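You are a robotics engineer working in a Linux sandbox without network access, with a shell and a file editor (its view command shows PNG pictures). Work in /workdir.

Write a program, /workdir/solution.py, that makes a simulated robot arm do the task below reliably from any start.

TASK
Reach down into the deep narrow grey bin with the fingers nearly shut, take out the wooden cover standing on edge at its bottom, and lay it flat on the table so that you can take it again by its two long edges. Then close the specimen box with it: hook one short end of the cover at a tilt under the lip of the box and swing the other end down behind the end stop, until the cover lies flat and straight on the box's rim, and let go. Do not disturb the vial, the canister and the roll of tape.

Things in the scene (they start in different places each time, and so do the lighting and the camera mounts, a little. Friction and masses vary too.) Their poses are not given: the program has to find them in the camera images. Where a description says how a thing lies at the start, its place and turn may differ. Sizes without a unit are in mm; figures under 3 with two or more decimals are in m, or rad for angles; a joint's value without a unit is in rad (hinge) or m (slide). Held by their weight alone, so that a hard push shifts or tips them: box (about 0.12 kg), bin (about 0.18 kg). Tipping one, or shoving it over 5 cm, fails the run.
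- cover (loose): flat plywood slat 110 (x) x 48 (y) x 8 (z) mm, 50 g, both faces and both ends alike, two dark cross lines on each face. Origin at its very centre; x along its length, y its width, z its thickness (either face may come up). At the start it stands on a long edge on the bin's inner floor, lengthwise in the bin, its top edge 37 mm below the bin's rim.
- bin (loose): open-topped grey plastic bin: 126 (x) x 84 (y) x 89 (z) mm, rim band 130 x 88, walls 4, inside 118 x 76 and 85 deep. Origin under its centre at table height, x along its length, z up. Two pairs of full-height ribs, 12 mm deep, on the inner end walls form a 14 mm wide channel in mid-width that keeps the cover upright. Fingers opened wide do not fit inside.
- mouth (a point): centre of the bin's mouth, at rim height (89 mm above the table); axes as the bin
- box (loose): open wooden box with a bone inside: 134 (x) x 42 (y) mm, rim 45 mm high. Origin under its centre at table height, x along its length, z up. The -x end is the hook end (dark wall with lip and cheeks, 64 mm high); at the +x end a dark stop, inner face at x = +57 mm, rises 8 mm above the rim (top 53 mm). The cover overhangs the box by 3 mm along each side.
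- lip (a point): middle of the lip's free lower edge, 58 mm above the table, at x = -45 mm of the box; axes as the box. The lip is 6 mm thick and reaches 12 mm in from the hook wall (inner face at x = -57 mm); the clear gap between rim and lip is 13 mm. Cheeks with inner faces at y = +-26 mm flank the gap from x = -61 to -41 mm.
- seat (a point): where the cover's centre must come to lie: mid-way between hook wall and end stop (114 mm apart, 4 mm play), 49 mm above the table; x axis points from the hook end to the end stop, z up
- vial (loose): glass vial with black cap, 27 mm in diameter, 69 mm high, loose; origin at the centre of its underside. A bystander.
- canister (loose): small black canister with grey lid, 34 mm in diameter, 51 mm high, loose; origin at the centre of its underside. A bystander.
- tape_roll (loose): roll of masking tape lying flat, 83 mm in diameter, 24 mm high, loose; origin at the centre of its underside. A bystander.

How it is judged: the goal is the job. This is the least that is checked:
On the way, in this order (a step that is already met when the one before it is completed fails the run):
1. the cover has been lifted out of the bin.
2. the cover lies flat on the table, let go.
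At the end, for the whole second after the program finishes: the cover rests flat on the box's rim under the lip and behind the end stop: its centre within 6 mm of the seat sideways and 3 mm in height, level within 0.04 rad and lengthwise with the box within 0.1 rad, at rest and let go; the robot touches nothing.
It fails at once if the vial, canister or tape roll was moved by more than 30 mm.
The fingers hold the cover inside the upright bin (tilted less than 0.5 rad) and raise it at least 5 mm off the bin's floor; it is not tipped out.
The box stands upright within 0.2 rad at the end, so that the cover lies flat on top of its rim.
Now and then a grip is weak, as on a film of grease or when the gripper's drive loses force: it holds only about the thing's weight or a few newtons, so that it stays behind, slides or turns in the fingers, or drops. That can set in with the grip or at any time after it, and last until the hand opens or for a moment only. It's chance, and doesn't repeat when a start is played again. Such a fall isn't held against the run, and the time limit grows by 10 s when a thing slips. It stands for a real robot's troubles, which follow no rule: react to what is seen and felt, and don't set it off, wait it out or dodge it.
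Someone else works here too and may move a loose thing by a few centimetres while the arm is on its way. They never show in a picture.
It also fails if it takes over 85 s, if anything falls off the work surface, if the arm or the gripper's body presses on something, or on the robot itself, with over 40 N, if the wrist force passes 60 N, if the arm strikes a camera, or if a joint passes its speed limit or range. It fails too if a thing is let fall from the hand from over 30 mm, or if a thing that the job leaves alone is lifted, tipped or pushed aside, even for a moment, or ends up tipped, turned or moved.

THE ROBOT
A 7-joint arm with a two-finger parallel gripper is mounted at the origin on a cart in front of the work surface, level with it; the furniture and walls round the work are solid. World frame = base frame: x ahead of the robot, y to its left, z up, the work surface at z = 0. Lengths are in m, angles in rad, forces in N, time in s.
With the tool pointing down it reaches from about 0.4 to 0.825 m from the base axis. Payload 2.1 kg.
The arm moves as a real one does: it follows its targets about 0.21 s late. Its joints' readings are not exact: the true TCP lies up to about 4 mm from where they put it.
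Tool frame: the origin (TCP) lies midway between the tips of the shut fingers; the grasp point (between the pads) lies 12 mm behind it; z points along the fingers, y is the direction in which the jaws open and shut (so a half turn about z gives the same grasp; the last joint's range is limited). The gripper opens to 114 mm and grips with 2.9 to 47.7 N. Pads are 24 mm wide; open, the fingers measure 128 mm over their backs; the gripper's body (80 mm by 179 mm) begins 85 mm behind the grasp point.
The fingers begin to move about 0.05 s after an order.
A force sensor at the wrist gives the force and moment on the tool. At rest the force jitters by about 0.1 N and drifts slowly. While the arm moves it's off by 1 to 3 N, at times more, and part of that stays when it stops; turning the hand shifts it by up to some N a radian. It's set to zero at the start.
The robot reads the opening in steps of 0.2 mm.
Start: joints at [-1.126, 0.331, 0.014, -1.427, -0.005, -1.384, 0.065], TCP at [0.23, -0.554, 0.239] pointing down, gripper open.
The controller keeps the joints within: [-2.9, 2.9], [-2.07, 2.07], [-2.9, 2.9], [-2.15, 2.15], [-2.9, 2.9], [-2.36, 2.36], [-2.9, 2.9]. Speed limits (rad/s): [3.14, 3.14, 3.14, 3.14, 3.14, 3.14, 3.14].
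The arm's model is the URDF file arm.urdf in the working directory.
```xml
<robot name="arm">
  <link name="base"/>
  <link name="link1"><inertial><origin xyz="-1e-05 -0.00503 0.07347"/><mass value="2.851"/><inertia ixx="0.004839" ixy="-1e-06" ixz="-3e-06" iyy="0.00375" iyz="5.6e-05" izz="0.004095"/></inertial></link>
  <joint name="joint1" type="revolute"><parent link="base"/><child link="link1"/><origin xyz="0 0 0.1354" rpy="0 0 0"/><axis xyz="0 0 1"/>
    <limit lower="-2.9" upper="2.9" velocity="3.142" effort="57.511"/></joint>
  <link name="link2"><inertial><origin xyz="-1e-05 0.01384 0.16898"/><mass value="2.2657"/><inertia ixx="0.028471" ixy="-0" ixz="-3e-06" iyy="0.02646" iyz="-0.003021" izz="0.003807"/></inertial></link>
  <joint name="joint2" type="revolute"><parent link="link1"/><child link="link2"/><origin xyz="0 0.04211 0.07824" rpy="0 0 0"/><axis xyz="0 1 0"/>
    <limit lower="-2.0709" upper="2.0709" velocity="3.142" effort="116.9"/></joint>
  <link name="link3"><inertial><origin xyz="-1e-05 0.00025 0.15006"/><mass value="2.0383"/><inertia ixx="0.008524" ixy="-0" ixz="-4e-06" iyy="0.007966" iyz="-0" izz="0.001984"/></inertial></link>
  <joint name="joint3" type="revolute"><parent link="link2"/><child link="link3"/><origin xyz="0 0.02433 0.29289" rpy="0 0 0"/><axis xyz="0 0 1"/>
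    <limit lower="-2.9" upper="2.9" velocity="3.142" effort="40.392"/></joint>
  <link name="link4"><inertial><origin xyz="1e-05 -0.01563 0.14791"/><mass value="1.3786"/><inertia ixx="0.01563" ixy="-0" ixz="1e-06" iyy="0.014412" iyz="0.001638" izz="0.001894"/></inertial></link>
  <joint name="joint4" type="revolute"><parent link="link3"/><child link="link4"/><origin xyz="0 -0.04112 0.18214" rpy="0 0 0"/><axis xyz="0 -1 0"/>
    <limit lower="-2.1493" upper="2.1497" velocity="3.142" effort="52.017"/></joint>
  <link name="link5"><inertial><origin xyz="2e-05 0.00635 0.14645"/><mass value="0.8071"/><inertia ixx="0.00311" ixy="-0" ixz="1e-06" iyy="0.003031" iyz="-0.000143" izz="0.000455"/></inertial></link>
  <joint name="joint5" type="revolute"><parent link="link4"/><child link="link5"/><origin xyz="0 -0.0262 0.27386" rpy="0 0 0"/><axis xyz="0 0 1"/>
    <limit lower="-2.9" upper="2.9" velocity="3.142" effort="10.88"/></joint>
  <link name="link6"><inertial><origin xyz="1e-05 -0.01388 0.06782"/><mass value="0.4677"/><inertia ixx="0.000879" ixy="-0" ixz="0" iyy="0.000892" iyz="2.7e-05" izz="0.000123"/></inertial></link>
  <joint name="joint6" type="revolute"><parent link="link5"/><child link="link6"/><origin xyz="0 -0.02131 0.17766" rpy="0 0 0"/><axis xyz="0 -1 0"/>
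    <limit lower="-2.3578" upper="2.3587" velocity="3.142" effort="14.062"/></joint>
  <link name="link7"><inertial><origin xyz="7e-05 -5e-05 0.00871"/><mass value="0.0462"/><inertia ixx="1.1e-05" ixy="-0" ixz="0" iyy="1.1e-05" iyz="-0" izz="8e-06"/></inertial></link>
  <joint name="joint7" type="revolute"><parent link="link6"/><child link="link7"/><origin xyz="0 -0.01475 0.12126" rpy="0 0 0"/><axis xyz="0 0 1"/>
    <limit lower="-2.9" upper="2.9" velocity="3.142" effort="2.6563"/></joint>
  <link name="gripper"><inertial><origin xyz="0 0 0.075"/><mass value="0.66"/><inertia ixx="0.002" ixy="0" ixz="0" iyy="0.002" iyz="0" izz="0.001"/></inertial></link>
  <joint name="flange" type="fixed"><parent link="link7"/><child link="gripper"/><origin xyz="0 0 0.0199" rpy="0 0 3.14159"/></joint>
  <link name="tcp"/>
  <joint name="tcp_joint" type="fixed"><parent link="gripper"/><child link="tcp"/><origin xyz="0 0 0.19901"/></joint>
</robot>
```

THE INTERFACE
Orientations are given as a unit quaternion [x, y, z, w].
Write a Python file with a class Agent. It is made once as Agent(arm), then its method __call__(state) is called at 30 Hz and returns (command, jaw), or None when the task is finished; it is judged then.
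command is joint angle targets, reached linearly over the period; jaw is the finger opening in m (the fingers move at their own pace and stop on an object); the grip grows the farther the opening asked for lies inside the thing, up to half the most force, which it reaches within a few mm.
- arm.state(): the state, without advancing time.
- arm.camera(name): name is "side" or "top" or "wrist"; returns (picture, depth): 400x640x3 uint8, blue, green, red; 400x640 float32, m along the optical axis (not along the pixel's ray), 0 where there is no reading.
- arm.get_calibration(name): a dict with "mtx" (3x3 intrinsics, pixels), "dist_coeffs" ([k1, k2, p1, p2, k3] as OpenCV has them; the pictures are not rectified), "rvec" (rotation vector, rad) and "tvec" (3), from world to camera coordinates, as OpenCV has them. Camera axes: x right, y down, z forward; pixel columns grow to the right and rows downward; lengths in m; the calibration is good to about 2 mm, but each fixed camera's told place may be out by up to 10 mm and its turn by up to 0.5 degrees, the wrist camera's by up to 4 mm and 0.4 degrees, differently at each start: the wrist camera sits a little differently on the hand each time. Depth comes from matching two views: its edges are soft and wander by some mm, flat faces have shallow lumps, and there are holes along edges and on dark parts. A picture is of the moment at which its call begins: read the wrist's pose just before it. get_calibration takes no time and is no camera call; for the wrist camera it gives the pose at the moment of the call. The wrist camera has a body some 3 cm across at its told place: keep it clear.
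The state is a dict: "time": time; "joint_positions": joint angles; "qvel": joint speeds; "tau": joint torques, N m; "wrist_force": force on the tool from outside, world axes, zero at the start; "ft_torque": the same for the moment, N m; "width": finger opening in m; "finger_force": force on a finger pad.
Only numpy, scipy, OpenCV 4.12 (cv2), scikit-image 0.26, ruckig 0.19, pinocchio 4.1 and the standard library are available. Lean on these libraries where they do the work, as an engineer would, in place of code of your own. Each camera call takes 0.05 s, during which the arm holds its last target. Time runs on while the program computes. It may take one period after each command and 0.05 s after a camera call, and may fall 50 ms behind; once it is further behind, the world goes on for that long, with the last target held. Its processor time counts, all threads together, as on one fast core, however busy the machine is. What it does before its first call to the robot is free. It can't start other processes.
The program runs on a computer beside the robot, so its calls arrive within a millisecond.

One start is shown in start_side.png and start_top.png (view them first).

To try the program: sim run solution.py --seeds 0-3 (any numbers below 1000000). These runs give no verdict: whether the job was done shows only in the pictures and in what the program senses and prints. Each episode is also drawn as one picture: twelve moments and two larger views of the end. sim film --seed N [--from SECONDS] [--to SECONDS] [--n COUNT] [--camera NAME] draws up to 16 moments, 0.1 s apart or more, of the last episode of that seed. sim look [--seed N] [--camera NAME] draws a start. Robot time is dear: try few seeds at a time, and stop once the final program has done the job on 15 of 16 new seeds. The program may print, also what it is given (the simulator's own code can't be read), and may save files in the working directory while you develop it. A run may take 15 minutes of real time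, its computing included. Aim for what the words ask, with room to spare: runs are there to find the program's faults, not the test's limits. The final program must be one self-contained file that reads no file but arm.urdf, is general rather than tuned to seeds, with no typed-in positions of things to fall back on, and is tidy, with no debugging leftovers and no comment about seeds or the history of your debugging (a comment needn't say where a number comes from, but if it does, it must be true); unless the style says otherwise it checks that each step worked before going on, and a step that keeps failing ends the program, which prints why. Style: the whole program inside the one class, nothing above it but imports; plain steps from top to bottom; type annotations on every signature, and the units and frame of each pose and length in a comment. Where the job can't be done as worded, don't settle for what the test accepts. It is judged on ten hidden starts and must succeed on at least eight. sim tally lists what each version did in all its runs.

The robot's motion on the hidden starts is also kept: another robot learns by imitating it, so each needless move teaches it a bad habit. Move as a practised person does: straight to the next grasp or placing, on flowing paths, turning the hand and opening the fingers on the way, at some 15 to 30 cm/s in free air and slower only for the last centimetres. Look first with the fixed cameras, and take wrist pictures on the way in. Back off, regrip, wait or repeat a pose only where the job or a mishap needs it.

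View /workdir/start_side.png

View /workdir/start_top.png

```bash
cd /workdir; ls -la; cat arm.urdf | head -80; sim --help; sim run --help; sim look --help; sim film --help; nproc; python3 -V
```

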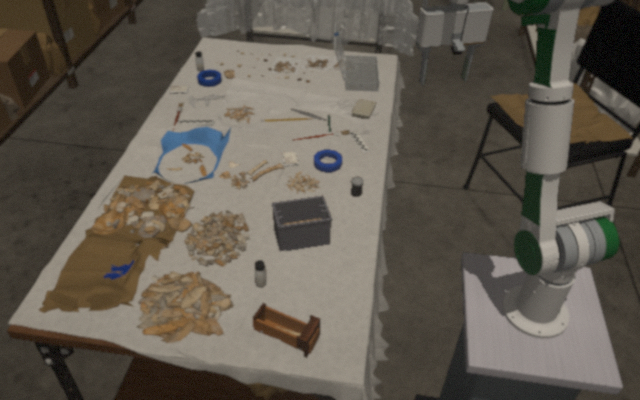

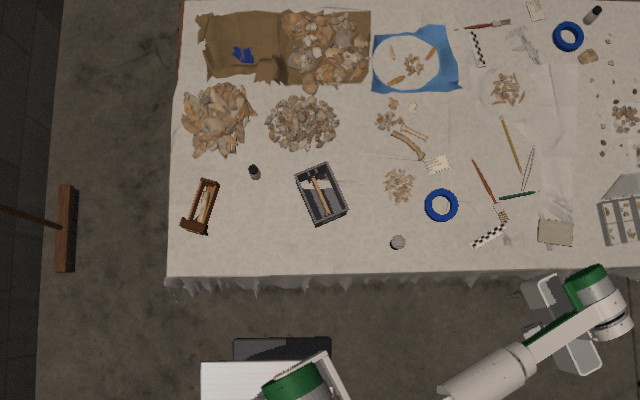

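```text
total 800
drwxr-xr-x  3 agent agent   4096 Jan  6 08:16 .
drwxr-xr-x 23 root  root    4096 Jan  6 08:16 ..
-rw-r--r--  1 agent agent   3466 Jan  1  1970 arm.urdf
drwxr-xr-x  2 agent agent   4096 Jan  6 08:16 pics
-rw-r--r--  1 agent agent 389720 Jan  1  1970 start_side.png
-rw-r--r--  1 agent agent 406137 Jan  1  1970 start_top.png
<robot name="arm">
  <link name="base"/>
  <link name="link1"><inertial><origin xyz="-1e-05 -0.00503 0.07347"/><mass value="2.851"/><inertia ixx="0.004839" ixy="-1e-06" ixz="-3e-06" iyy="0.00375" iyz="5.6e-05" izz="0.004095"/></inertial></link>
  <joint name="joint1" type="revolute"><parent link="base"/><child link="link1"/><origin xyz="0 0 0.1354" rpy="0 0 0"/><axis xyz="0 0 1"/>
    <limit lower="-2.9" upper="2.9" velocity="3.142" effort="57.511"/></joint>
  <link name="link2"><inertial><origin xyz="-1e-05 0.01384 0.16898"/><mass value="2.2657"/><inertia ixx="0.028471" ixy="-0" ixz="-3e-06" iyy="0.02646" iyz="-0.003021" izz="0.003807"/></inertial></link>
  <joint name="joint2" type="revolute"><parent link="link1"/><child link="link2"/><origin xyz="0 0.04211 0.07824" rpy="0 0 0"/><axis xyz="0 1 0"/>
    <limit lower="-2.0709" upper="2.0709" velocity="3.142" effort="116.9"/></joint>
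  <link name="link3"><inertial><origin xyz="-1e-05 0.00025 0.15006"/><mass value="2.0383"/><inertia ixx="0.008524" ixy="-0" ixz="-4e-06" iyy="0.007966" iyz="-0" izz="0.001984"/></inertial></link>
  <joint name="joint3" type="revolute"><parent link="link2"/><child link="link3"/><origin xyz="0 0.02433 0.29289" rpy="0 0 0"/><axis xyz="0 0 1"/>
    <limit lower="-2.9" upper="2.9" velocity="3.142" effort="40.392"/></joint>
  <link name="link4"><inertial><origin xyz="1e-05 -0.01563 0.14791"/><mass value="1.3786"/><inertia ixx="0.01563" ixy="-0" ixz="1e-06" iyy="0.014412" iyz="0.001638" izz="0.001894"/></inertial></link>
  <joint name="joint4" type="revolute"><parent link="link3"/><child link="link4"/><origin xyz="0 -0.04112 0.18214" rpy="0 0 0"/><axis xyz="0 -1 0"/>
    <limit lower="-2.1493" upper="2.1497" velocity="3.142" effort="52.017"/></joint>
  <link name="link5"><inertial><origin xyz="2e-05 0.00635 0.14645"/><mass value="0.8071"/><inertia ixx="0.00311" ixy="-0" ixz="1e-06" iyy="0.003031" iyz="-0.000143" izz="0.000455"/></inertial></link>
  <joint name="joint5" type="revolute"><parent link="link4"/><child link="link5"/><origin xyz="0 -0.0262 0.27386" rpy="0 0 0"/><axis xyz="0 0 1"/>
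    <limit lower="-2.9" upper="2.9" velocity="3.142" effort="10.88"/></joint>
  <link name="link6"><inertial><origin xyz="1e-05 -0.01388 0.06782"/><mass value="0.4677"/><inertia ixx="0.000879" ixy="-0" ixz="0" iyy="0.000892" iyz="2.7e-05" izz="0.000123"/></inertial></link>
  <joint name="joint6" type="revolute"><parent link="link5"/><child link="link6"/><origin xyz="0 -0.02131 0.17766" rpy="0 0 0"/><axis xyz="0 -1 0"/>
    <limit lower="-2.3578" upper="2.3587" velocity="3.142" effort="14.062"/></joint>
  <link name="link7"><inertial><origin xyz="7e-05 -5e-05 0.00871"/><mass value="0.0462"/><inertia ixx="1.1e-05" ixy="-0" ixz="0" iyy="1.1e-05" iyz="-0" izz="8e-06"/></inertial></link>
  <joint name="joint7" type="revolute"><parent link="link6"/><child link="link7"/><origin xyz="0 -0.01475 0.12126" rpy="0 0 0"/><axis xyz="0 0 1"/>
    <limit lower="-2.9" upper="2.9" velocity="3.142" effort="2.6563"/></joint>
  <link name="gripper"><inertial><origin xyz="0 0 0.075"/><mass value="0.66"/><inertia ixx="0.002" ixy="0" ixz="0" iyy="0.002" iyz="0" izz="0.001"/></inertial></link>
  <joint name="flange" type="fixed"><parent link="link7"/><child link="gripper"/><origin xyz="0 0 0.0199" rpy="0 0 3.14159"/></joint>
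  <link name="tcp"/>
  <joint name="tcp_joint" type="fixed"><parent link="gripper"/><child link="tcp"/><origin xyz="0 0 0.19901"/></joint>
</robot>usage: sim [-h] {run,look,film,tally} ...

positional arguments:
  {run,look,film,tally}

options:
  -h, --help            show this help message and exit
usage: sim run [-h] [--seeds SEEDS] [--film] program

positional arguments:
  program

options:
  -h, --help     show this help message and exit
  --seeds SEEDS
  --film
usage: sim look [-h] [--seed SEED] [--camera CAMERA]

options:
  -h, --help       show this help message and exit
  --seed SEED
  --camera CAMERA
usage: sim film [-h] [--seed SEED] [--from START] [--to STOP] [--n N]
                [--camera CAMERA]

options:
  -h, --help       show this help message and exit
  --seed SEED
  --from START
  --to STOP
  --n N
  --camera CAMERA
4
Python 3.13.15
```

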